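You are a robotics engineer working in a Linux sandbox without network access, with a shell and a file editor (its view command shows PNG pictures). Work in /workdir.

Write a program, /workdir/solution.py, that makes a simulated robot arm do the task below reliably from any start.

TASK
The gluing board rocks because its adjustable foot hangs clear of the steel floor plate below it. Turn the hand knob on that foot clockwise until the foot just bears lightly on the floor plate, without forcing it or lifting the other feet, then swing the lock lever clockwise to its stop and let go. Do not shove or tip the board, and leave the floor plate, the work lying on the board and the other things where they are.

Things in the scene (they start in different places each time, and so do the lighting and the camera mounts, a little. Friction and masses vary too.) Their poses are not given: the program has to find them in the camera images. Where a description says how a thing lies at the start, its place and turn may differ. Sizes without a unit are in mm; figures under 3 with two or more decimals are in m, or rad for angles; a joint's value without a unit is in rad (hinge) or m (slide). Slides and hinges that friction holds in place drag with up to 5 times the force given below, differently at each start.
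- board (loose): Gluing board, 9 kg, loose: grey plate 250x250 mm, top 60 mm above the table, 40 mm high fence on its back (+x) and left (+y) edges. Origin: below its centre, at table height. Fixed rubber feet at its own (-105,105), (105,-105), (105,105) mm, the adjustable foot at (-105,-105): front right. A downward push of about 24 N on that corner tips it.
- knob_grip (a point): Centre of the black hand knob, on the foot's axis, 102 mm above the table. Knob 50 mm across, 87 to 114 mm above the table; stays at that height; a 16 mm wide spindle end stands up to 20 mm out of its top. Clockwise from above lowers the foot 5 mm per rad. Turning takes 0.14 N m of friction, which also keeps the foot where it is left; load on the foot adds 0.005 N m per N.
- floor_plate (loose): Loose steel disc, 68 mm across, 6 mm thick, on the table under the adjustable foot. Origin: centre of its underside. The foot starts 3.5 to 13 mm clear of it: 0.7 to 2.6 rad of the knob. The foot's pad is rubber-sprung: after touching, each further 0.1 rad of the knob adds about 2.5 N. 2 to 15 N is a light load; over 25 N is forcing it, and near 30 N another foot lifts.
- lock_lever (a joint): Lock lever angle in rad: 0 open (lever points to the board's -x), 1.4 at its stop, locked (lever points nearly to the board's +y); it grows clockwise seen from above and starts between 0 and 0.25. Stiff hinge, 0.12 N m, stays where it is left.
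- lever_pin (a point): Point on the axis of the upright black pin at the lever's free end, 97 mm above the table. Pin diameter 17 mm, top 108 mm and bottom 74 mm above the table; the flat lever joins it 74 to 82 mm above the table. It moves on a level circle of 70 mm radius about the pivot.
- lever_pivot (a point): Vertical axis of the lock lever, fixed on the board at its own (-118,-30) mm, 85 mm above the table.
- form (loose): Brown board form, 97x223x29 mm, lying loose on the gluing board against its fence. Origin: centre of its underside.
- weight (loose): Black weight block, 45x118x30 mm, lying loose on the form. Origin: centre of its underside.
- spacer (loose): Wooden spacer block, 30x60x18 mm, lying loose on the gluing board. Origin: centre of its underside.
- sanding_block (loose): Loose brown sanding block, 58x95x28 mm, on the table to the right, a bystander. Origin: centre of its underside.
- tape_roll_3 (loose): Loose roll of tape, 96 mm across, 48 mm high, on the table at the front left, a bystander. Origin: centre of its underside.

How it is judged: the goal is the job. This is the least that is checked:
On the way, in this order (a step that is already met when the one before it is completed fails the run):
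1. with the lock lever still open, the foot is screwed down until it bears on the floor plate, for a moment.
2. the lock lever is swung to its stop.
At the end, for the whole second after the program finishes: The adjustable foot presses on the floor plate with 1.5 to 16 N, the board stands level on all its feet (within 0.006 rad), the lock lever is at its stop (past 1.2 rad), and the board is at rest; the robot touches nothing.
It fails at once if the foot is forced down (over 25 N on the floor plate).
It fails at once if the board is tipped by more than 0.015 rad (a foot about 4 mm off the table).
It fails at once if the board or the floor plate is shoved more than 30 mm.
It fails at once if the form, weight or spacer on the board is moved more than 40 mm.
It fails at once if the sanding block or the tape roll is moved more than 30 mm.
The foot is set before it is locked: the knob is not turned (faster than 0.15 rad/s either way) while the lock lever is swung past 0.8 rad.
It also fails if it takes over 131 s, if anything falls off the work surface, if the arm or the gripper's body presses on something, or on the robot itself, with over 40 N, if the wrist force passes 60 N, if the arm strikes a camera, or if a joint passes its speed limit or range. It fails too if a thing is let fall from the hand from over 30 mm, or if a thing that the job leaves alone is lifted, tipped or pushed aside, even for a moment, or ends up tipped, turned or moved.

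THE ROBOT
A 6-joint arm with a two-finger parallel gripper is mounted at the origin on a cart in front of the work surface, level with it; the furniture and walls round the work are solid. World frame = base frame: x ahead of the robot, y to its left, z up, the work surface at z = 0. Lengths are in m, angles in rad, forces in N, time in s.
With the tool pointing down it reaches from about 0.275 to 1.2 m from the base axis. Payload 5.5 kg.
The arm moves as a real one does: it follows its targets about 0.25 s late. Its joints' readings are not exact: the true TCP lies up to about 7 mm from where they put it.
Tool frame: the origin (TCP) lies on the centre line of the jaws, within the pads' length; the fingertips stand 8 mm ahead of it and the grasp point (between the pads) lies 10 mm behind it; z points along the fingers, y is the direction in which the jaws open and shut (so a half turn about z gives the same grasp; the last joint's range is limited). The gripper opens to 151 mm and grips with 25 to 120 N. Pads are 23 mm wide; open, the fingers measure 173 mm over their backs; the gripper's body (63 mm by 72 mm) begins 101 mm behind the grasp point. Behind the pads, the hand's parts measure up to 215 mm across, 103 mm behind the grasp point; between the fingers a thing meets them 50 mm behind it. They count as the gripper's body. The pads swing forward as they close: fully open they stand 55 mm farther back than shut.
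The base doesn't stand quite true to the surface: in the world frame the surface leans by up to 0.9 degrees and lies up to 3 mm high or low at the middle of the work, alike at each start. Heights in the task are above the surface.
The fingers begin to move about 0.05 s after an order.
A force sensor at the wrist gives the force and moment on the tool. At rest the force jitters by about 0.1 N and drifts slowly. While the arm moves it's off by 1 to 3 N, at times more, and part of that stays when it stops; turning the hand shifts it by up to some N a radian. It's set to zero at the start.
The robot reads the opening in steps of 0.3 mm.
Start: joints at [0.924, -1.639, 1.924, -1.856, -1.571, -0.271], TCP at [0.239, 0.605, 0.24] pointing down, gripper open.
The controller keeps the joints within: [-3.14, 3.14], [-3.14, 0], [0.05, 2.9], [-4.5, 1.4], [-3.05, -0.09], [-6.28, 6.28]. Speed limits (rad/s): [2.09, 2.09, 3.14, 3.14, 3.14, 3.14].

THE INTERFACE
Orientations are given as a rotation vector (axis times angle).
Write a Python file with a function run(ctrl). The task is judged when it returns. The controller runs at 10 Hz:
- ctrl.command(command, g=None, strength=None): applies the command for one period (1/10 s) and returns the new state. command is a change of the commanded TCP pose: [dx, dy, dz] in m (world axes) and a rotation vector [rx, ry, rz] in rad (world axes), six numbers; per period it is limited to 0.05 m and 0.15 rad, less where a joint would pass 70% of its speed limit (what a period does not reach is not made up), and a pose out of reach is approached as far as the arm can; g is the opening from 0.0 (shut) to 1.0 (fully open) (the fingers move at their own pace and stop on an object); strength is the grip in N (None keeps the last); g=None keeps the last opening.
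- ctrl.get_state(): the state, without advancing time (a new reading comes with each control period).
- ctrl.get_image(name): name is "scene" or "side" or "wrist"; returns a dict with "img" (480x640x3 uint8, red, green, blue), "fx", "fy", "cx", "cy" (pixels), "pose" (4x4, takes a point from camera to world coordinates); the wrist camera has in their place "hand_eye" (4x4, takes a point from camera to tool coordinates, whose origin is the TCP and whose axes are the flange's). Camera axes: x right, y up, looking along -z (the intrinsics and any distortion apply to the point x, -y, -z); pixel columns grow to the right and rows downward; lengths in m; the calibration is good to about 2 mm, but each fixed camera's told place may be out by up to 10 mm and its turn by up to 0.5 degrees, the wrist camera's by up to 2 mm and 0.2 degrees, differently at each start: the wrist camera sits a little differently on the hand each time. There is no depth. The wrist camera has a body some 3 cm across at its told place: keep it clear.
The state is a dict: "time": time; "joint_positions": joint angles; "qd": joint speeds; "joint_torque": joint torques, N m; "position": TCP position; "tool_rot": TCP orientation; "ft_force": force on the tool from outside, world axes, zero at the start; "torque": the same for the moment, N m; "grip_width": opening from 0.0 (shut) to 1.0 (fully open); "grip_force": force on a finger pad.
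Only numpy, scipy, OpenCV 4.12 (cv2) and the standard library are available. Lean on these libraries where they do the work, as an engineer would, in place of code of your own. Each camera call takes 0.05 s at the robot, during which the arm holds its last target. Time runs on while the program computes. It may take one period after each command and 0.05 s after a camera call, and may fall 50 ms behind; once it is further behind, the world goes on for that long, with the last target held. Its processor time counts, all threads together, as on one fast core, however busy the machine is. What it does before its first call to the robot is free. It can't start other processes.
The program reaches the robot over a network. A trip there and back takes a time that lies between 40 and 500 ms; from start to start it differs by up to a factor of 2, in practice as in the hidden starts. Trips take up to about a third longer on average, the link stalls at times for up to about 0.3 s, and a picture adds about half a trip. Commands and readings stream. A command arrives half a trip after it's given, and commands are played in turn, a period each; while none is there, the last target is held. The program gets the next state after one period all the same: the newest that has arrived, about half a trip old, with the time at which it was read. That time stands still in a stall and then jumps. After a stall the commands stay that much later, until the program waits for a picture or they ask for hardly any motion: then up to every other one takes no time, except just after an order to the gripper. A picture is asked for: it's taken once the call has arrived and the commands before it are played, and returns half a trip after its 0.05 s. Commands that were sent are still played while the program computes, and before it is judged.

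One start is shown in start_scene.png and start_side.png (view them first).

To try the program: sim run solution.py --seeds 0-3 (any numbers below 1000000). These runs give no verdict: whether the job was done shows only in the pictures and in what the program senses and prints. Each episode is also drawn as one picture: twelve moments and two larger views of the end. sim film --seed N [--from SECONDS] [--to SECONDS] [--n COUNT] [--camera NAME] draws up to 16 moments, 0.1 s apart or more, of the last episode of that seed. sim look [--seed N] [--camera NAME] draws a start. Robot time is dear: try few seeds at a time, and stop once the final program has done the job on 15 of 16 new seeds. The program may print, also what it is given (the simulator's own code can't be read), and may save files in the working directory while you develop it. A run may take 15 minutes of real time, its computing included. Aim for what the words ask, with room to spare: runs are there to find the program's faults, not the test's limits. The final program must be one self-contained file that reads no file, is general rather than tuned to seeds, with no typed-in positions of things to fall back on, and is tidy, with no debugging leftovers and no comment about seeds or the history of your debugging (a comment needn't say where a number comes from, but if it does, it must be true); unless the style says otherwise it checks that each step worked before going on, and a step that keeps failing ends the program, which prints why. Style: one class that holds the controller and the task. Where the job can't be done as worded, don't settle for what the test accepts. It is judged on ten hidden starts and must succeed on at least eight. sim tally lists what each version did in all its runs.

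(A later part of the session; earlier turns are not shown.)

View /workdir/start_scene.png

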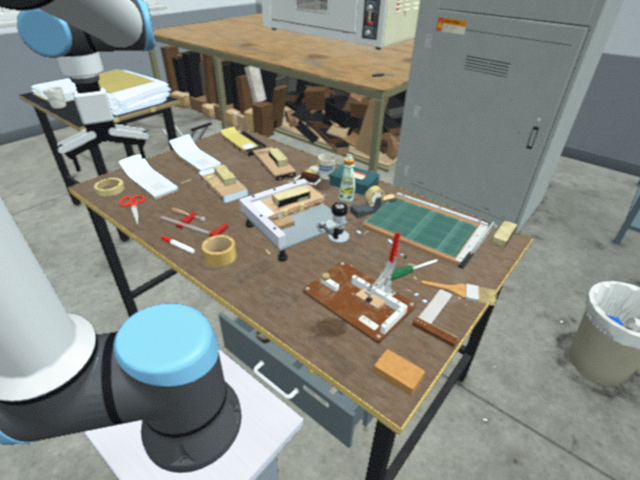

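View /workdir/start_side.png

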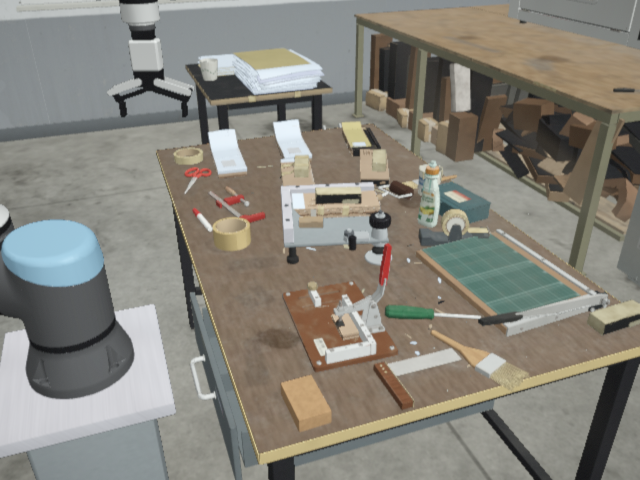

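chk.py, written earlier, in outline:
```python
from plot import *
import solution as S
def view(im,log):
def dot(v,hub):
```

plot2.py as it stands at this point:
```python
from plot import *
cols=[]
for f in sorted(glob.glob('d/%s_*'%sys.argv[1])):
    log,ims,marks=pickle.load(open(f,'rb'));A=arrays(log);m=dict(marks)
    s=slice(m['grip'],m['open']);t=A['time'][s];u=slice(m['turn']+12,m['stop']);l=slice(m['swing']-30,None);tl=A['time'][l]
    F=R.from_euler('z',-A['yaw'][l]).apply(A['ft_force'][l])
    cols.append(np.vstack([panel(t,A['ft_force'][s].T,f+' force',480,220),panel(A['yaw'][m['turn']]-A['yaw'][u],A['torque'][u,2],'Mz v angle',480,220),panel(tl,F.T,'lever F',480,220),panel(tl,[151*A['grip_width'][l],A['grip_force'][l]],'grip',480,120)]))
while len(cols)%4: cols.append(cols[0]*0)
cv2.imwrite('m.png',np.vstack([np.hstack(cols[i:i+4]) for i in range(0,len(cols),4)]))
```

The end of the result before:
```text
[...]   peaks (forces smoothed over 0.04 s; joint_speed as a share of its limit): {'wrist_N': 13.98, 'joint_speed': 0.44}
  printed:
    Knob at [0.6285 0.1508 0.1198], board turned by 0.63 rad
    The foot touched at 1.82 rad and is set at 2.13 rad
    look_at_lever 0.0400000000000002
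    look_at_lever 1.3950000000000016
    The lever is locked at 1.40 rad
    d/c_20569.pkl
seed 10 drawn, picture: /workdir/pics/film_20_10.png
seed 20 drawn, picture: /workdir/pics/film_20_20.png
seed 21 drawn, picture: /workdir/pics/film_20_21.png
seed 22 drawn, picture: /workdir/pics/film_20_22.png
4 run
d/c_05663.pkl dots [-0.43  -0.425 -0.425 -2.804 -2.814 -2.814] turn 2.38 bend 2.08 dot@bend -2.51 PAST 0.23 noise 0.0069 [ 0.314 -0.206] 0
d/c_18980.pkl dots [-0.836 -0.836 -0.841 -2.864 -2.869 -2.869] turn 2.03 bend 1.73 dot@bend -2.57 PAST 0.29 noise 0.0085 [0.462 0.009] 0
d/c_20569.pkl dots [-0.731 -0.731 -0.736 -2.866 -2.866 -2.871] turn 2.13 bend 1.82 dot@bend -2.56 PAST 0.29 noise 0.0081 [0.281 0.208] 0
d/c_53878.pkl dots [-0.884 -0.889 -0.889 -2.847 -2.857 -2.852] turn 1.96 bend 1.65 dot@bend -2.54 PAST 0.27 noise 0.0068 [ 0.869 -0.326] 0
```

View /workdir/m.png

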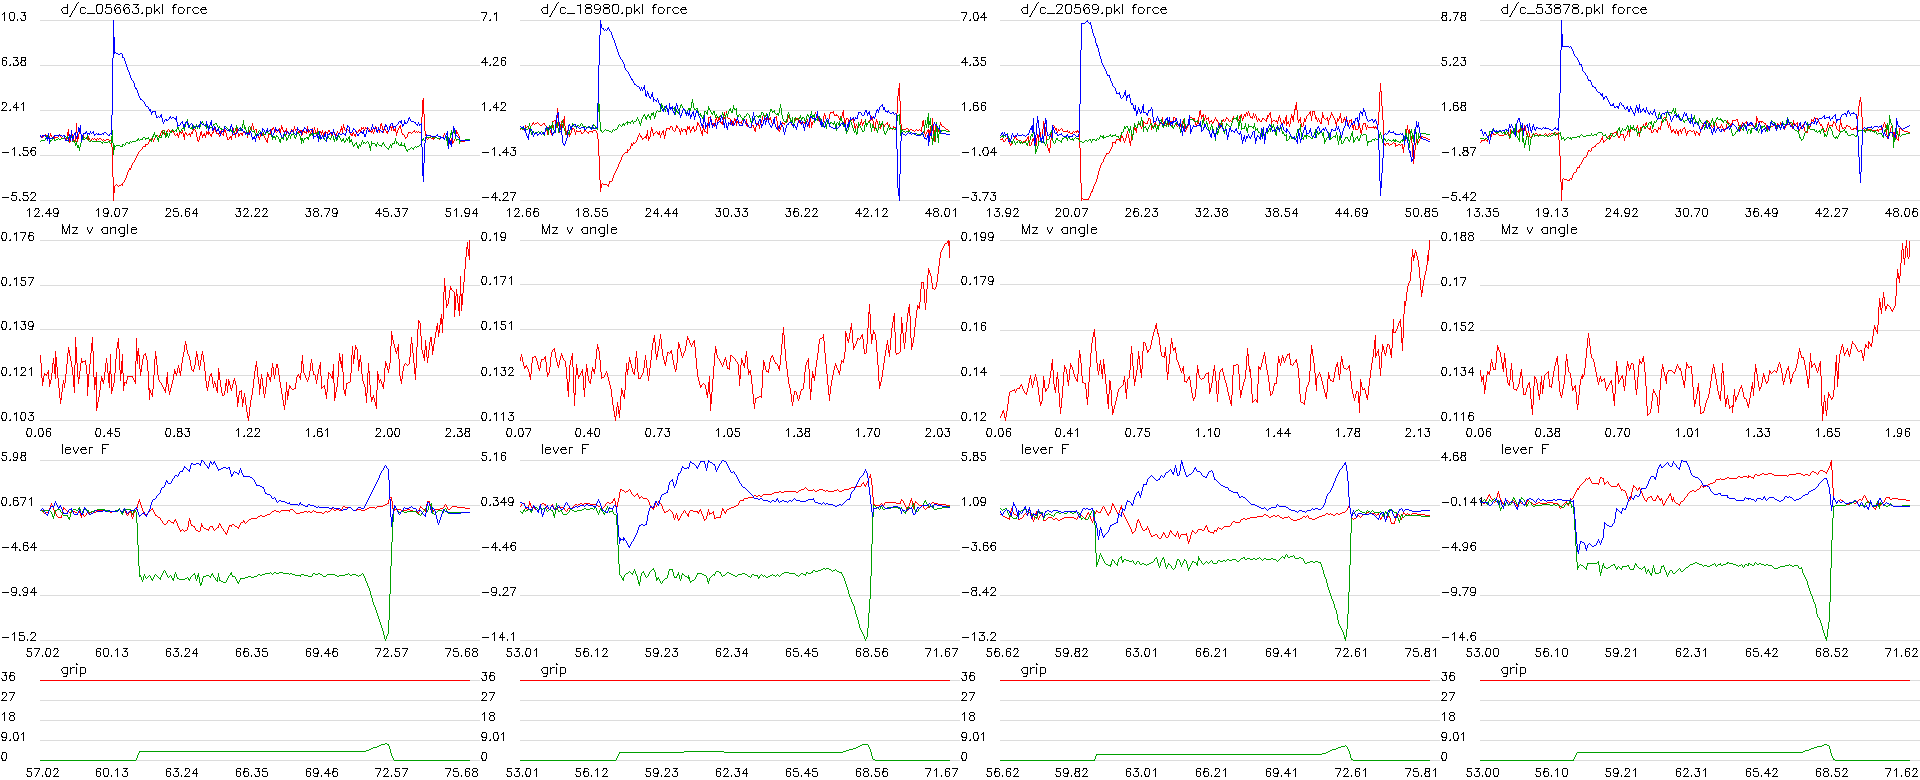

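```bash
cd /workdir; cat > marg.py <<'E'
from chk import *
for f in sorted(glob.glob('d/[bc]_*')):
    D=load(f);log,ims,_=pickle.load(open(f,'rb'));foot=D['hub']-[0,0,.114];y=np.median(D['ys'])
    g=S.level_grid(np.array([.75,0,0]),.55,.005)
    sc=S.ndimage.gaussian_filter(np.mean([S.ndimage.maximum_filter(S.foot_likeness(S.with_channels(v),g),7) for v in ims[:2]],0),1.5)
    p=g[S.peak(sc)];far=np.linalg.norm(g-p,axis=-1)>.06
    piv=foot+R.from_euler('z',y).apply(S.KNOB_TO_PIVOT);c=piv+S.CAP_TOP*S.UP
    cap=[S.sample(v,S.ring(c,.0035)).mean()-S.sample(v,S.ring(c,.009)).mean() for v in D['V'][:3]]
    a=np.arange(-.2,1.6,.005);pin=[]
    for v in D['V'][-2:]:
        s=S.pin_likeness(v,piv,y+np.pi-a);pin+=[s.max(),s[abs(a-a[s.argmax()])>.3].max()]
    print(f,'coarse %.2f vs %.2f'%(sc.max(),sc[far].max()),1e3*(p-foot)[:2],'cap',np.array(cap),'pin',np.array(pin))
E
python3 marg.py; sed -n 1,50p solution.py; python3 -m pyflakes solution.py 2>&1 | head
```

```text
d/b_05663.pkl coarse 0.77 vs 0.13 [ 7.71  19.617] cap [0.536 0.526 0.512] pin [0.519 0.034 0.662 0.042]
d/b_06653.pkl coarse 0.92 vs 0.22 [-2.523  3.634] cap [0.573 0.58  0.558] pin [0.521 0.056 0.562 0.04 ]
d/b_10329.pkl coarse 0.88 vs 0.24 [-4.865  4.093] cap [0.554 0.553 0.499] pin [0.48  0.105 0.563 0.025]
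d/b_10474.pkl coarse 0.95 vs 0.18 [ 3.298 10.313] cap [0.633 0.582 0.631] pin [0.595 0.126 0.723 0.022]
d/c_05663.pkl coarse 0.77 vs 0.13 [ 7.71  19.617] cap [0.536 0.526 0.512] pin [0.542 0.033 0.658 0.042]
d/c_18980.pkl coarse 0.82 vs 0.19 [ 5.674 12.35 ] cap [0.538 0.503 0.566] pin [0.411 0.188 0.538 0.184]
d/c_20569.pkl coarse 0.90 vs 0.21 [-8.534  9.205] cap [0.641 0.618 0.638] pin [0.441 0.16  0.666 0.035]
d/c_53878.pkl coarse 1.24 vs 0.19 [ 8.074 -1.078] cap [0.564 0.538 0.576] pin [0.52  0.073 0.568 0.024]
"""Screw the gluing board's adjustable foot down to a light load, then lock it.

The fixed cameras find the foot roughly and the wrist camera measures the knob and the lever.
The knob is turned slowly until its torque bends upward, which is the foot touching, and then a
little further. The lever's pin is pushed round between the open jaws until the stop is felt.
"""
import cv2
import numpy as np
from scipy import ndimage, optimize
from scipy.spatial.transform import Rotation

PERIOD = 0.1
UP = np.array([0.0, 0.0, 1.0])
FULL_OPENING = 0.151

# The board; heights are above the table.
KNOB_TOP = 0.114
KNOB_WIDTH = 0.050
HUB_RADIUS = 0.0125                             # bright disc on the knob's top
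KNOB_TO_PIVOT = np.array([-0.013, 0.075, 0.0])  # in the board's axes
CAP_TOP = 0.088                                 # bright cap on the lever's pivot
CAP_RADIUS = 0.0065
LEVER_RADIUS = 0.070
LEVER_STOP = 1.4
PIN_HEAD = 0.103
PIN_RADIUS = 0.0085
TORQUE_PER_RAD = 0.165                          # measured rise of the knob's torque after touching

# How the job is done.
MIN_CONTRAST = 0.1                              # in log brightness
HOVER = 0.17                                    # TCP heights
KNOB_GRIP_HEIGHT = 0.095
PIN_PUSH_HEIGHT = 0.091
KNOB_OPENING = 0.075
PIN_OPENING = 0.036
GRIP_STRENGTH = 30.0
TURN_SPEED = 0.1
MAX_TURN = 3.1
PRELOAD_TURN = 0.3                              # past touching: the middle of a light load
YIELD = np.array([3e-6, 3e-6, 1.2e-6])          # m per N and period, while holding the knob
PIN_YIELD = 6e-6                                # the same, vertically, while pushing the pin
STOP_FORCE = 3.0                                # rise over the lever's drag that marks its stop
MAX_FORCE = 20.0
DEADLINE = 120.0


class StepFailed(Exception):
    """A step did not work; the message says why."""
```

```bash
cd /workdir; sed -i 's/^MIN_CONTRAST = 0.1 /MIN_CONTRAST = 0.2 /; s/^DEADLINE = 120.0/DEADLINE = 120.0                                # s; the knob is not turned any later/' solution.py; sim run solution.py --seeds 100-107
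```

```text
seed 100: ran (65.66 s, 0.11 s of it while the program computed)
  peaks (forces smoothed over 0.04 s; joint_speed as a share of its limit): {'wrist_N': 16.66, 'joint_speed': 0.45}
  printed:
    Knob at [0.5563 0.2063 0.1199], board turned by 0.24 rad
    The foot touched at 0.70 rad and is set at 1.01 rad
    The lever is locked at 1.39 rad
seed 101: ran (74.51 s)
  peaks (forces smoothed over 0.04 s; joint_speed as a share of its limit): {'wrist_N': 15.2, 'joint_speed': 0.46}
  printed:
    Knob at [0.5106 0.1593 0.1192], board turned by 0.17 rad
    The foot touched at 1.68 rad and is set at 1.97 rad
    The lever is locked at 1.40 rad
seed 102: ran (65.88 s, 0.07 s of it while the program computed)
  peaks (forces smoothed over 0.04 s; joint_speed as a share of its limit): {'wrist_N': 15.68, 'joint_speed': 0.47}
  printed:
    Knob at [0.4861 0.1969 0.1168], board turned by 0.11 rad
    The foot touched at 0.84 rad and is set at 1.15 rad
    The lever is locked at 1.40 rad
seed 103: ran (79.93 s, 0.22 s of it while the program computed)
  peaks (forces smoothed over 0.04 s; joint_speed as a share of its limit): {'wrist_N': 15.52, 'joint_speed': 0.47}
  printed:
    Knob at [0.4811 0.2716 0.119 ], board turned by -0.78 rad
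    The foot touched at 2.19 rad and is set at 2.49 rad
    The lever is locked at 1.39 rad
seed 104: ran (73.33 s, 0.13 s of it while the program computed)
  peaks (forces smoothed over 0.04 s; joint_speed as a share of its limit): {'wrist_N': 14.7, 'joint_speed': 0.47}
  printed:
    Knob at [0.4749 0.2032 0.1195], board turned by -0.57 rad
    The foot touched at 1.52 rad and is set at 1.82 rad
    The lever is locked at 1.39 rad
seed 105: ran (73.28 s)
  peaks (forces smoothed over 0.04 s; joint_speed as a share of its limit): {'wrist_N': 11.85, 'joint_speed': 0.47}
  printed:
    Knob at [0.51   0.2969 0.1203], board turned by -0.85 rad
    The foot touched at 1.31 rad and is set at 1.61 rad
    The lever is locked at 1.40 rad
seed 106: ran (82.28 s, 0.21 s of it while the program computed)
  peaks (forces smoothed over 0.04 s; joint_speed as a share of its limit): {'wrist_N': 10.41, 'joint_speed': 0.44}
  printed:
    Knob at [0.4934 0.3462 0.1208], board turned by -1.52 rad
    The foot touched at 2.45 rad and is set at 2.76 rad
    The lever is locked at 1.40 rad
seed 107: ran (82.63 s, 0.1 s of it while the program computed)
  peaks (forces smoothed over 0.04 s; joint_speed as a share of its limit): {'wrist_N': 10.93, 'joint_speed': 0.5}
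  printed:
    Knob at [0.4032 0.2354 0.118 ], board turned by -0.53 rad
    The foot touched at 2.17 rad and is set at 2.47 rad
    The lever is locked at 1.40 rad
seed 100 drawn, picture: /workdir/pics/film_28_100.png
seed 101 drawn, picture: /workdir/pics/film_28_101.png
seed 102 drawn, picture: /workdir/pics/film_28_102.png
seed 103 drawn, picture: /workdir/pics/film_28_103.png
seed 104 drawn, picture: /workdir/pics/film_28_104.png
seed 105 drawn, picture: /workdir/pics/film_28_105.png
seed 106 drawn, picture: /workdir/pics/film_28_106.png
seed 107 drawn, picture: /workdir/pics/film_28_107.png
8 run
```

```bash
cd /workdir; sim run solution.py --seeds 108-115 | tee out2.txt | grep -v drawn; python3 - <<'E'
import cv2,numpy as np,glob
fs=[glob.glob(f'pics/film_*_{s}.png')[0] for s in range(100,116)]
ims=[cv2.imread(f) for f in fs]
t=[np.hstack([i[675:975,100:400],i[760:1060,780:1040]]) for i in ims]
cv2.imwrite('m.png',np.vstack([np.hstack(t[i:i+4]) for i in range(0,16,4)]))
E
```

View /workdir/m.png

```text
seed 108: ran (80.65 s)
  peaks (forces smoothed over 0.04 s; joint_speed as a share of its limit): {'wrist_N': 12.6, 'joint_speed': 0.46}
  printed:
    Knob at [0.4207 0.3798 0.1189], board turned by -0.89 rad
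    The foot touched at 2.42 rad and is set at 2.72 rad
    The lever is locked at 1.39 rad
seed 109: ran (74.78 s, 0.05 s of it while the program computed)
  peaks (forces smoothed over 0.04 s; joint_speed as a share of its limit): {'wrist_N': 13.92, 'joint_speed': 0.44}
  printed:
    Knob at [0.6869 0.1347 0.1209], board turned by 1.03 rad
    The foot touched at 1.55 rad and is set at 1.85 rad
    The lever is locked at 1.39 rad
seed 110: ran (65.73 s, 0.11 s of it while the program computed)
  peaks (forces smoothed over 0.04 s; joint_speed as a share of its limit): {'wrist_N': 10.06, 'joint_speed': 0.47}
  printed:
    Knob at [0.4801 0.2832 0.1208], board turned by -0.75 rad
    The foot touched at 0.96 rad and is set at 1.26 rad
    The lever is locked at 1.40 rad
seed 111: ran (70.99 s, 0.13 s of it while the program computed)
  peaks (forces smoothed over 0.04 s; joint_speed as a share of its limit): {'wrist_N': 11.77, 'joint_speed': 0.44}
  printed:
    Knob at [0.6697 0.1568 0.1208], board turned by 1.32 rad
    The foot touched at 0.96 rad and is set at 1.26 rad
    The lever is locked at 1.40 rad
seed 112: ran (83.34 s, 0.12 s of it while the program computed)
  peaks (forces smoothed over 0.04 s; joint_speed as a share of its limit): {'wrist_N': 18.03, 'joint_speed': 0.5}
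  printed:
    Knob at [0.4399 0.2631 0.1193], board turned by -0.29 rad
    The foot touched at 2.30 rad and is set at 2.59 rad
    The lever is locked at 1.40 rad
seed 113: ran (74.06 s, 0.07 s of it while the program computed)
  peaks (forces smoothed over 0.04 s; joint_speed as a share of its limit): {'wrist_N': 18.16, 'joint_speed': 0.47}
  printed:
    Knob at [0.4744 0.1828 0.1187], board turned by 0.13 rad
    The foot touched at 1.06 rad and is set at 1.39 rad
    The lever is locked at 1.39 rad
seed 114: ran (72.47 s, 0.14 s of it while the program computed)
  peaks (forces smoothed over 0.04 s; joint_speed as a share of its limit): {'wrist_N': 16.28, 'joint_speed': 0.44}
  printed:
    Knob at [0.6798 0.1313 0.1191], board turned by 0.91 rad
    The foot touched at 1.64 rad and is set at 1.95 rad
    The lever is locked at 1.40 rad
seed 115: ran (82.69 s, 0.12 s of it while the program computed)
  peaks (forces smoothed over 0.04 s; joint_speed as a share of its limit): {'wrist_N': 13.97, 'joint_speed': 0.43}
  printed:
    Knob at [0.6593 0.1669 0.1189], board turned by 1.01 rad
    The foot touched at 2.12 rad and is set at 2.41 rad
    The lever is locked at 1.40 rad
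8 run
```

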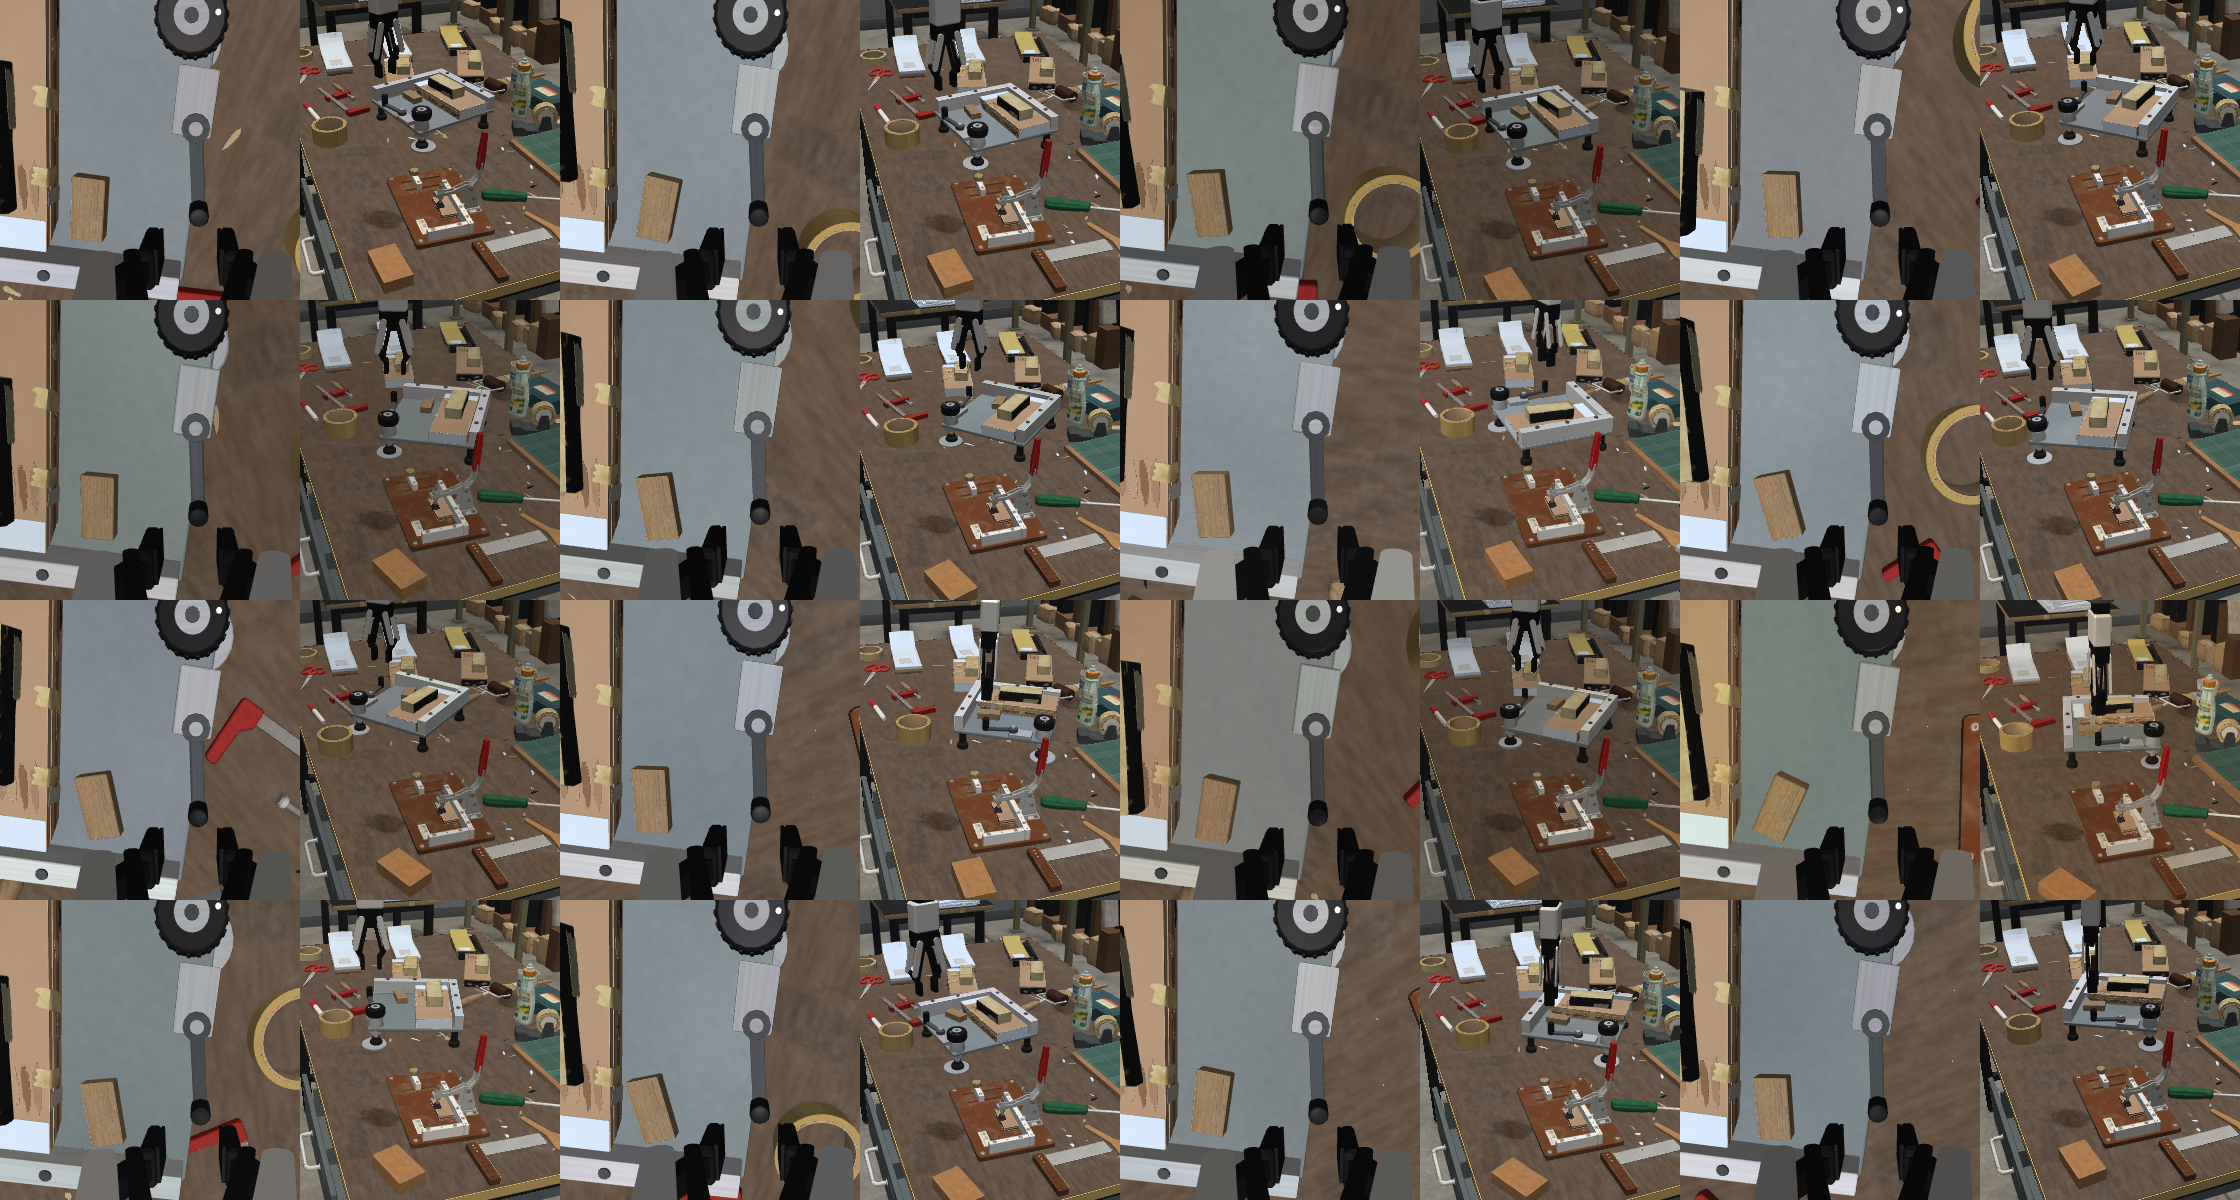

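```bash
cd /workdir; python3 - <<'E'
import cv2,numpy as np,glob
from scipy import ndimage as N
def ang(f):
    g=cv2.imread(f).min(2).astype(float)[675:735,250:335]
    d=g[:,60:76]; y,x=np.unravel_index(N.gaussian_filter(d,1.2)[:25].argmax(),(25,16))
    w=np.clip(d-.6*d[y,x],0,None); m=np.zeros_like(w); m[max(y-4,0):y+5,max(x-4,0):x+5]=1
    dy,dx=N.center_of_mass(w*m); dx+=60
    h=N.gaussian_filter(g,.7); th=(np.median(h[38:44,35:48])+np.percentile(h[5:25,28:56],85))/2
    cols=np.arange(33,51); e=[np.interp(-th,-h[r0:r0+8,c],np.arange(r0,r0+8)) for c in cols for r0 in [int(np.where(h[:40,c]>th)[0].max())-1]]
    return dy-max(e),
for s,f in [(s,f'pics/film_20_{s}.png') for s in (10,20,21,22)]+[('b10','pics/film_16_10.png'),('b0','pics/film_16_0.png')]+[(s,glob.glob(f'pics/film_*_{s}.png')[0]) for s in range(100,116)]:
    print(s,np.round(ang(f),2))
E
for s in 111 113; do sim film --seed $s --n 2 --camera side; done; sim tally solution.py
```

```text
10 [-26.07]
20 [-24.75]
21 [-24.38]
22 [-24.19]
b10 [-28.2]
b0 [-24.21]
100 [-22.93]
101 [-22.08]
102 [-23.37]
103 [-24.35]
104 [-23.18]
105 [-19.86]
106 [-25.03]
107 [-19.54]
108 [-24.31]
109 [-23.31]
110 [-24.82]
111 [-23.79]
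112 [-26.44]
113 [-19.7]
114 [-23.2]
115 [-24.75]
picture: /workdir/pics/part_0_111.png
picture: /workdir/pics/part_1_113.png
version 1, ex0.py: 1 runs, on seeds 0; peak wrist force 0 N, highest fall 0 mm, largest shift of a thing to be left alone 0 mm
version 2, ex1.py: 4 runs, on seeds 0-3; peak wrist force 1 N, highest fall 0 mm, largest shift of a thing to be left alone 0 mm
version 3, ex2.py: 4 runs, on seeds 0,3-4,10; peak wrist force 1 N, highest fall 0 mm, largest shift of a thing to be left alone 0 mm
version 4, dev.py: 3 runs, on seeds 0,3-4; peak wrist force 13 N, highest fall 0 mm, largest shift of a thing to be left alone 0 mm
version 5, dev.py: 4 runs, on seeds 0,3-4,10; peak wrist force 25 N, highest fall 0 mm, largest shift of a thing to be left alone 0 mm
version 6, dev.py: 4 runs, on seeds 10,20-22; peak wrist force 16 N, highest fall 0 mm, largest shift of a thing to be left alone 0 mm
version 7, solution.py as it stands: 16 runs, on seeds 100-115; peak wrist force 18 N, highest fall 0 mm, largest shift of a thing to be left alone 0 mm
```

```bash
cd /workdir; (cat solution.py wrap.py; echo "TAG='e'") > dev.py; sim run dev.py --seeds 105,107,112,113 | grep -E "seed.*ran|touched|pkl"; python3 plot2.py e; python3 chk.py e
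```

View /workdir/m.png

```text
seed 105: ran (74.22 s)
    The foot touched at 1.31 rad and is set at 1.61 rad
    d/e_08533.pkl
seed 107: ran (83.97 s, 0.1 s of it while the program computed)
    The foot touched at 2.17 rad and is set at 2.47 rad
    d/e_38695.pkl
seed 112: ran (84.39 s)
    The foot touched at 2.29 rad and is set at 2.58 rad
    d/e_43607.pkl
seed 113: ran (75.48 s)
    The foot touched at 1.08 rad and is set at 1.40 rad
    d/e_18931.pkl
d/e_08533.pkl dots [-1.393 -1.388 -1.403 -3.003 -3.008 -3.013] turn 1.61 bend 1.31 dot@bend -2.71 PAST 0.43 noise 0.0117 [-0.458 -0.383] 0
d/e_18931.pkl dots [-1.62  -1.615 -1.625 -3.035 -3.025 -3.03 ] turn 1.40 bend 1.08 dot@bend -2.70 PAST 0.46 noise 0.0124 [-0.021  0.075] 0
d/e_38695.pkl dots [-0.547 -0.542 -0.542 -3.017 -3.012 -3.012] turn 2.47 bend 2.17 dot@bend -2.71 PAST 0.44 noise 0.0154 [-0.243  0.115] 0
d/e_43607.pkl dots [-0.209 -0.209 -0.209 -2.789 -2.799 -2.794] turn 2.58 bend 2.29 dot@bend -2.50 PAST 0.21 noise 0.0087 [-0.159 -0.082] 0
```

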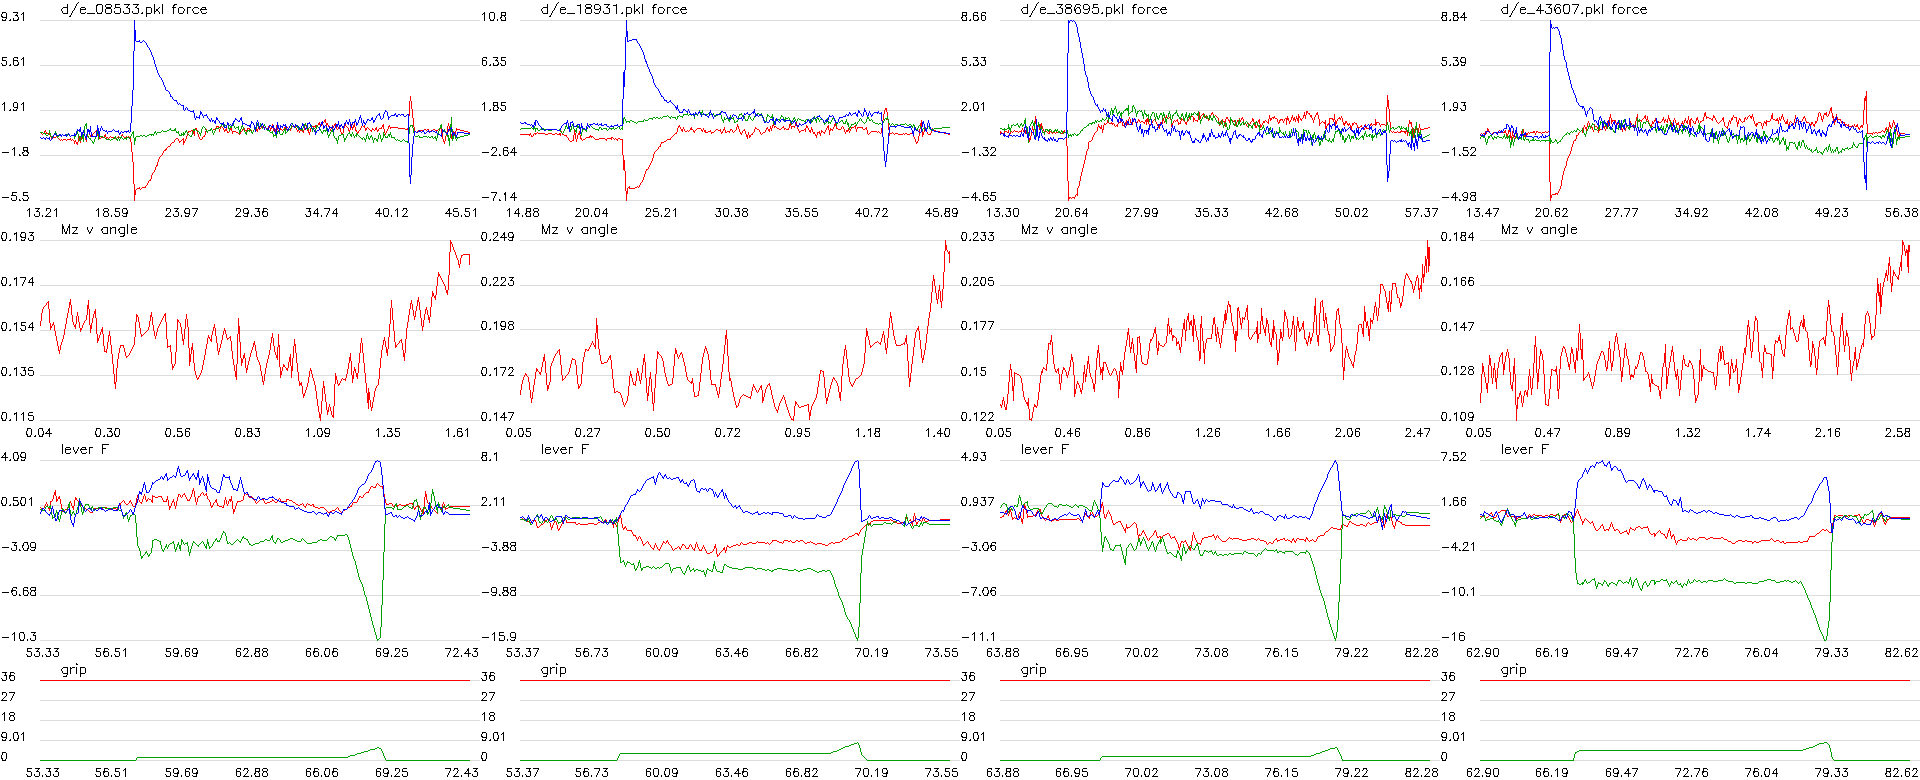

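```bash
cd /workdir; cat > drop.py <<'E'
from chk import *
P=[]
for f in sorted(glob.glob('d/[abce]_*')):
    D=load(f);A=D['A'];m=D['m'];mz=A['torque'][:,2];gf=A['grip_force']
    i=m['stop']+np.argmax(gf[m['stop']:]<25); j=m['grip']+np.argmax(gf[m['grip']:]>1)
    past=-2.575-D['d'][-1]
    drop=mz[i-6:i-1].mean()-mz[i+3:i+13].mean()
    k=m['turn']+np.argmax(D['th']>.02)
    print(f,'past %.2f drop %.4f  f=%.4f  start step %.4f rest sd %.4f'%(past,drop,drop-.165*past,mz[k:k+10].mean()-mz[j-12:j-1].mean(),mz[i+3:i+13].std()))
    s=slice(i-25,i+15);P.append(panel(A['time'][s],mz[s],f,480,200))
while len(P)%4:P.append(P[0]*0)
cv2.imwrite('m.png',np.vstack([np.hstack(P[i:i+4]) for i in range(0,len(P),4)]))
E
python3 drop.py
```

View /workdir/m.png

```text
d/a_06653.pkl past 0.50 drop 0.2065  f=0.1235  start step 0.1298 rest sd 0.0032
d/a_10329.pkl past 0.46 drop 0.1934  f=0.1174  start step 0.1335 rest sd 0.0046
d/a_10474.pkl past 0.42 drop 0.1990  f=0.1299  start step 0.1342 rest sd 0.0029
d/b_05663.pkl past 0.16 drop 0.1629  f=0.1367  start step 0.1285 rest sd 0.0047
d/b_06653.pkl past 0.28 drop 0.1788  f=0.1328  start step 0.1302 rest sd 0.0036
d/b_10329.pkl past 0.26 drop 0.1688  f=0.1259  start step 0.1334 rest sd 0.0086
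d/b_10474.pkl past 0.28 drop 0.1870  f=0.1402  start step 0.1330 rest sd 0.0044
d/c_05663.pkl past 0.24 drop 0.1756  f=0.1362  start step 0.1285 rest sd 0.0068
d/c_18980.pkl past 0.29 drop 0.1836  f=0.1350  start step 0.1241 rest sd 0.0043
d/c_20569.pkl past 0.30 drop 0.1779  f=0.1291  start step 0.1150 rest sd 0.0040
d/c_53878.pkl past 0.28 drop 0.1806  f=0.1349  start step 0.1292 rest sd 0.0045
d/e_08533.pkl past 0.44 drop 0.1945  f=0.1223  start step 0.1352 rest sd 0.0037
d/e_18931.pkl past 0.45 drop 0.1964  f=0.1214  start step 0.1071 rest sd 0.0128
d/e_38695.pkl past 0.44 drop 0.2069  f=0.1347  start step 0.1342 rest sd 0.0038
d/e_43607.pkl past 0.22 drop 0.1719  f=0.1357  start step 0.1405 rest sd 0.0067
```

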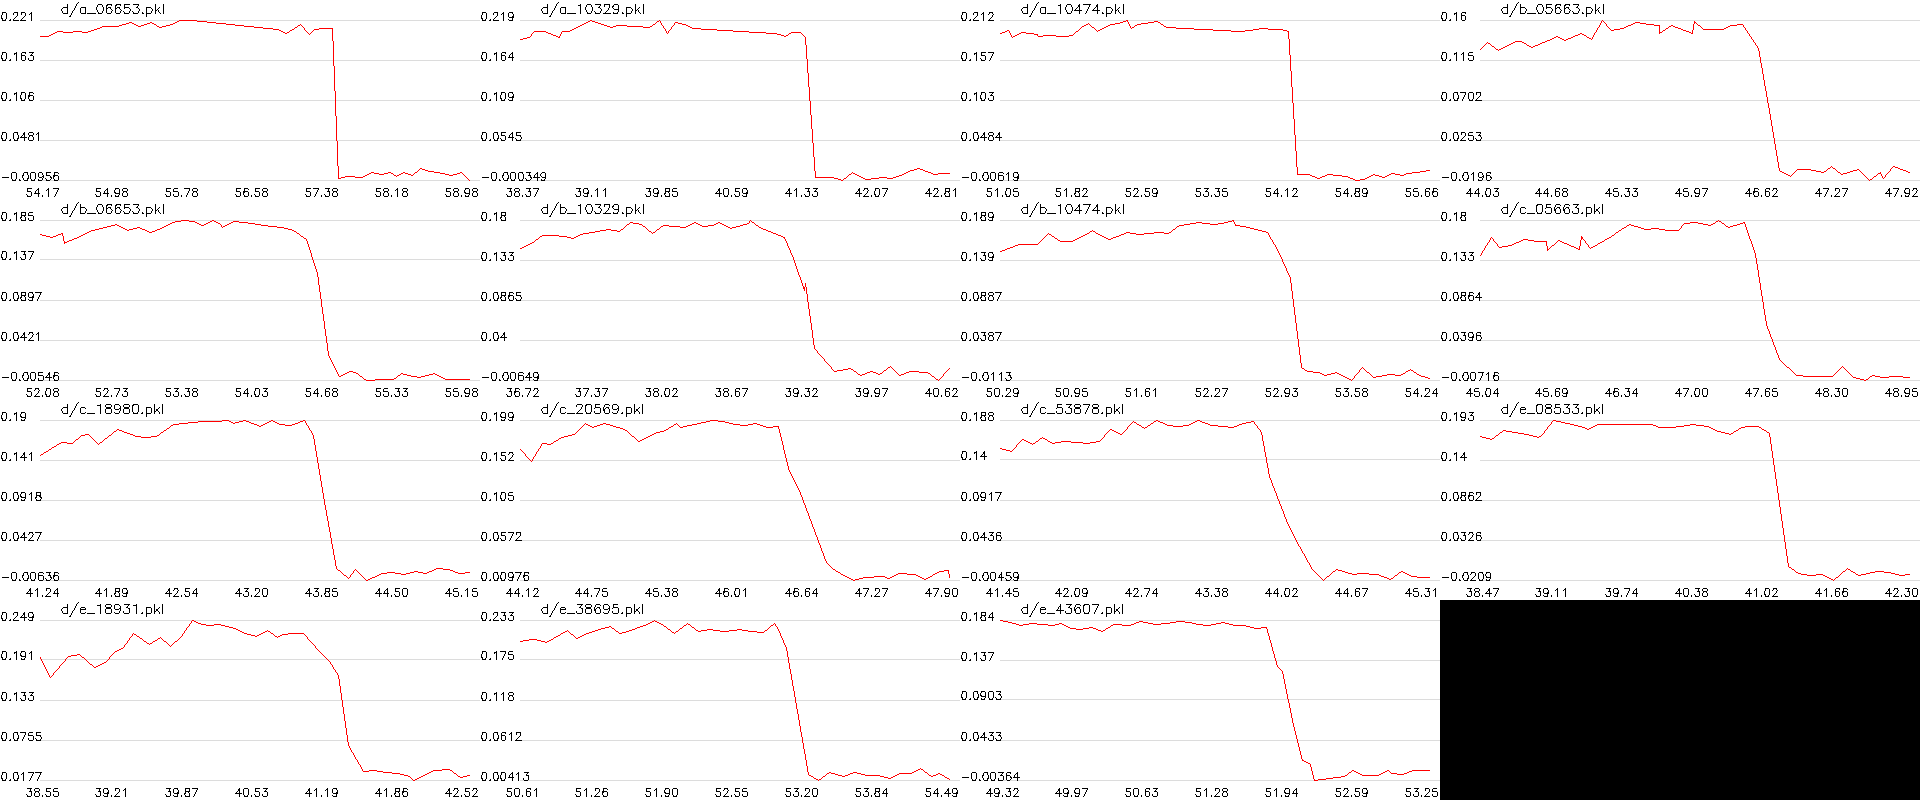

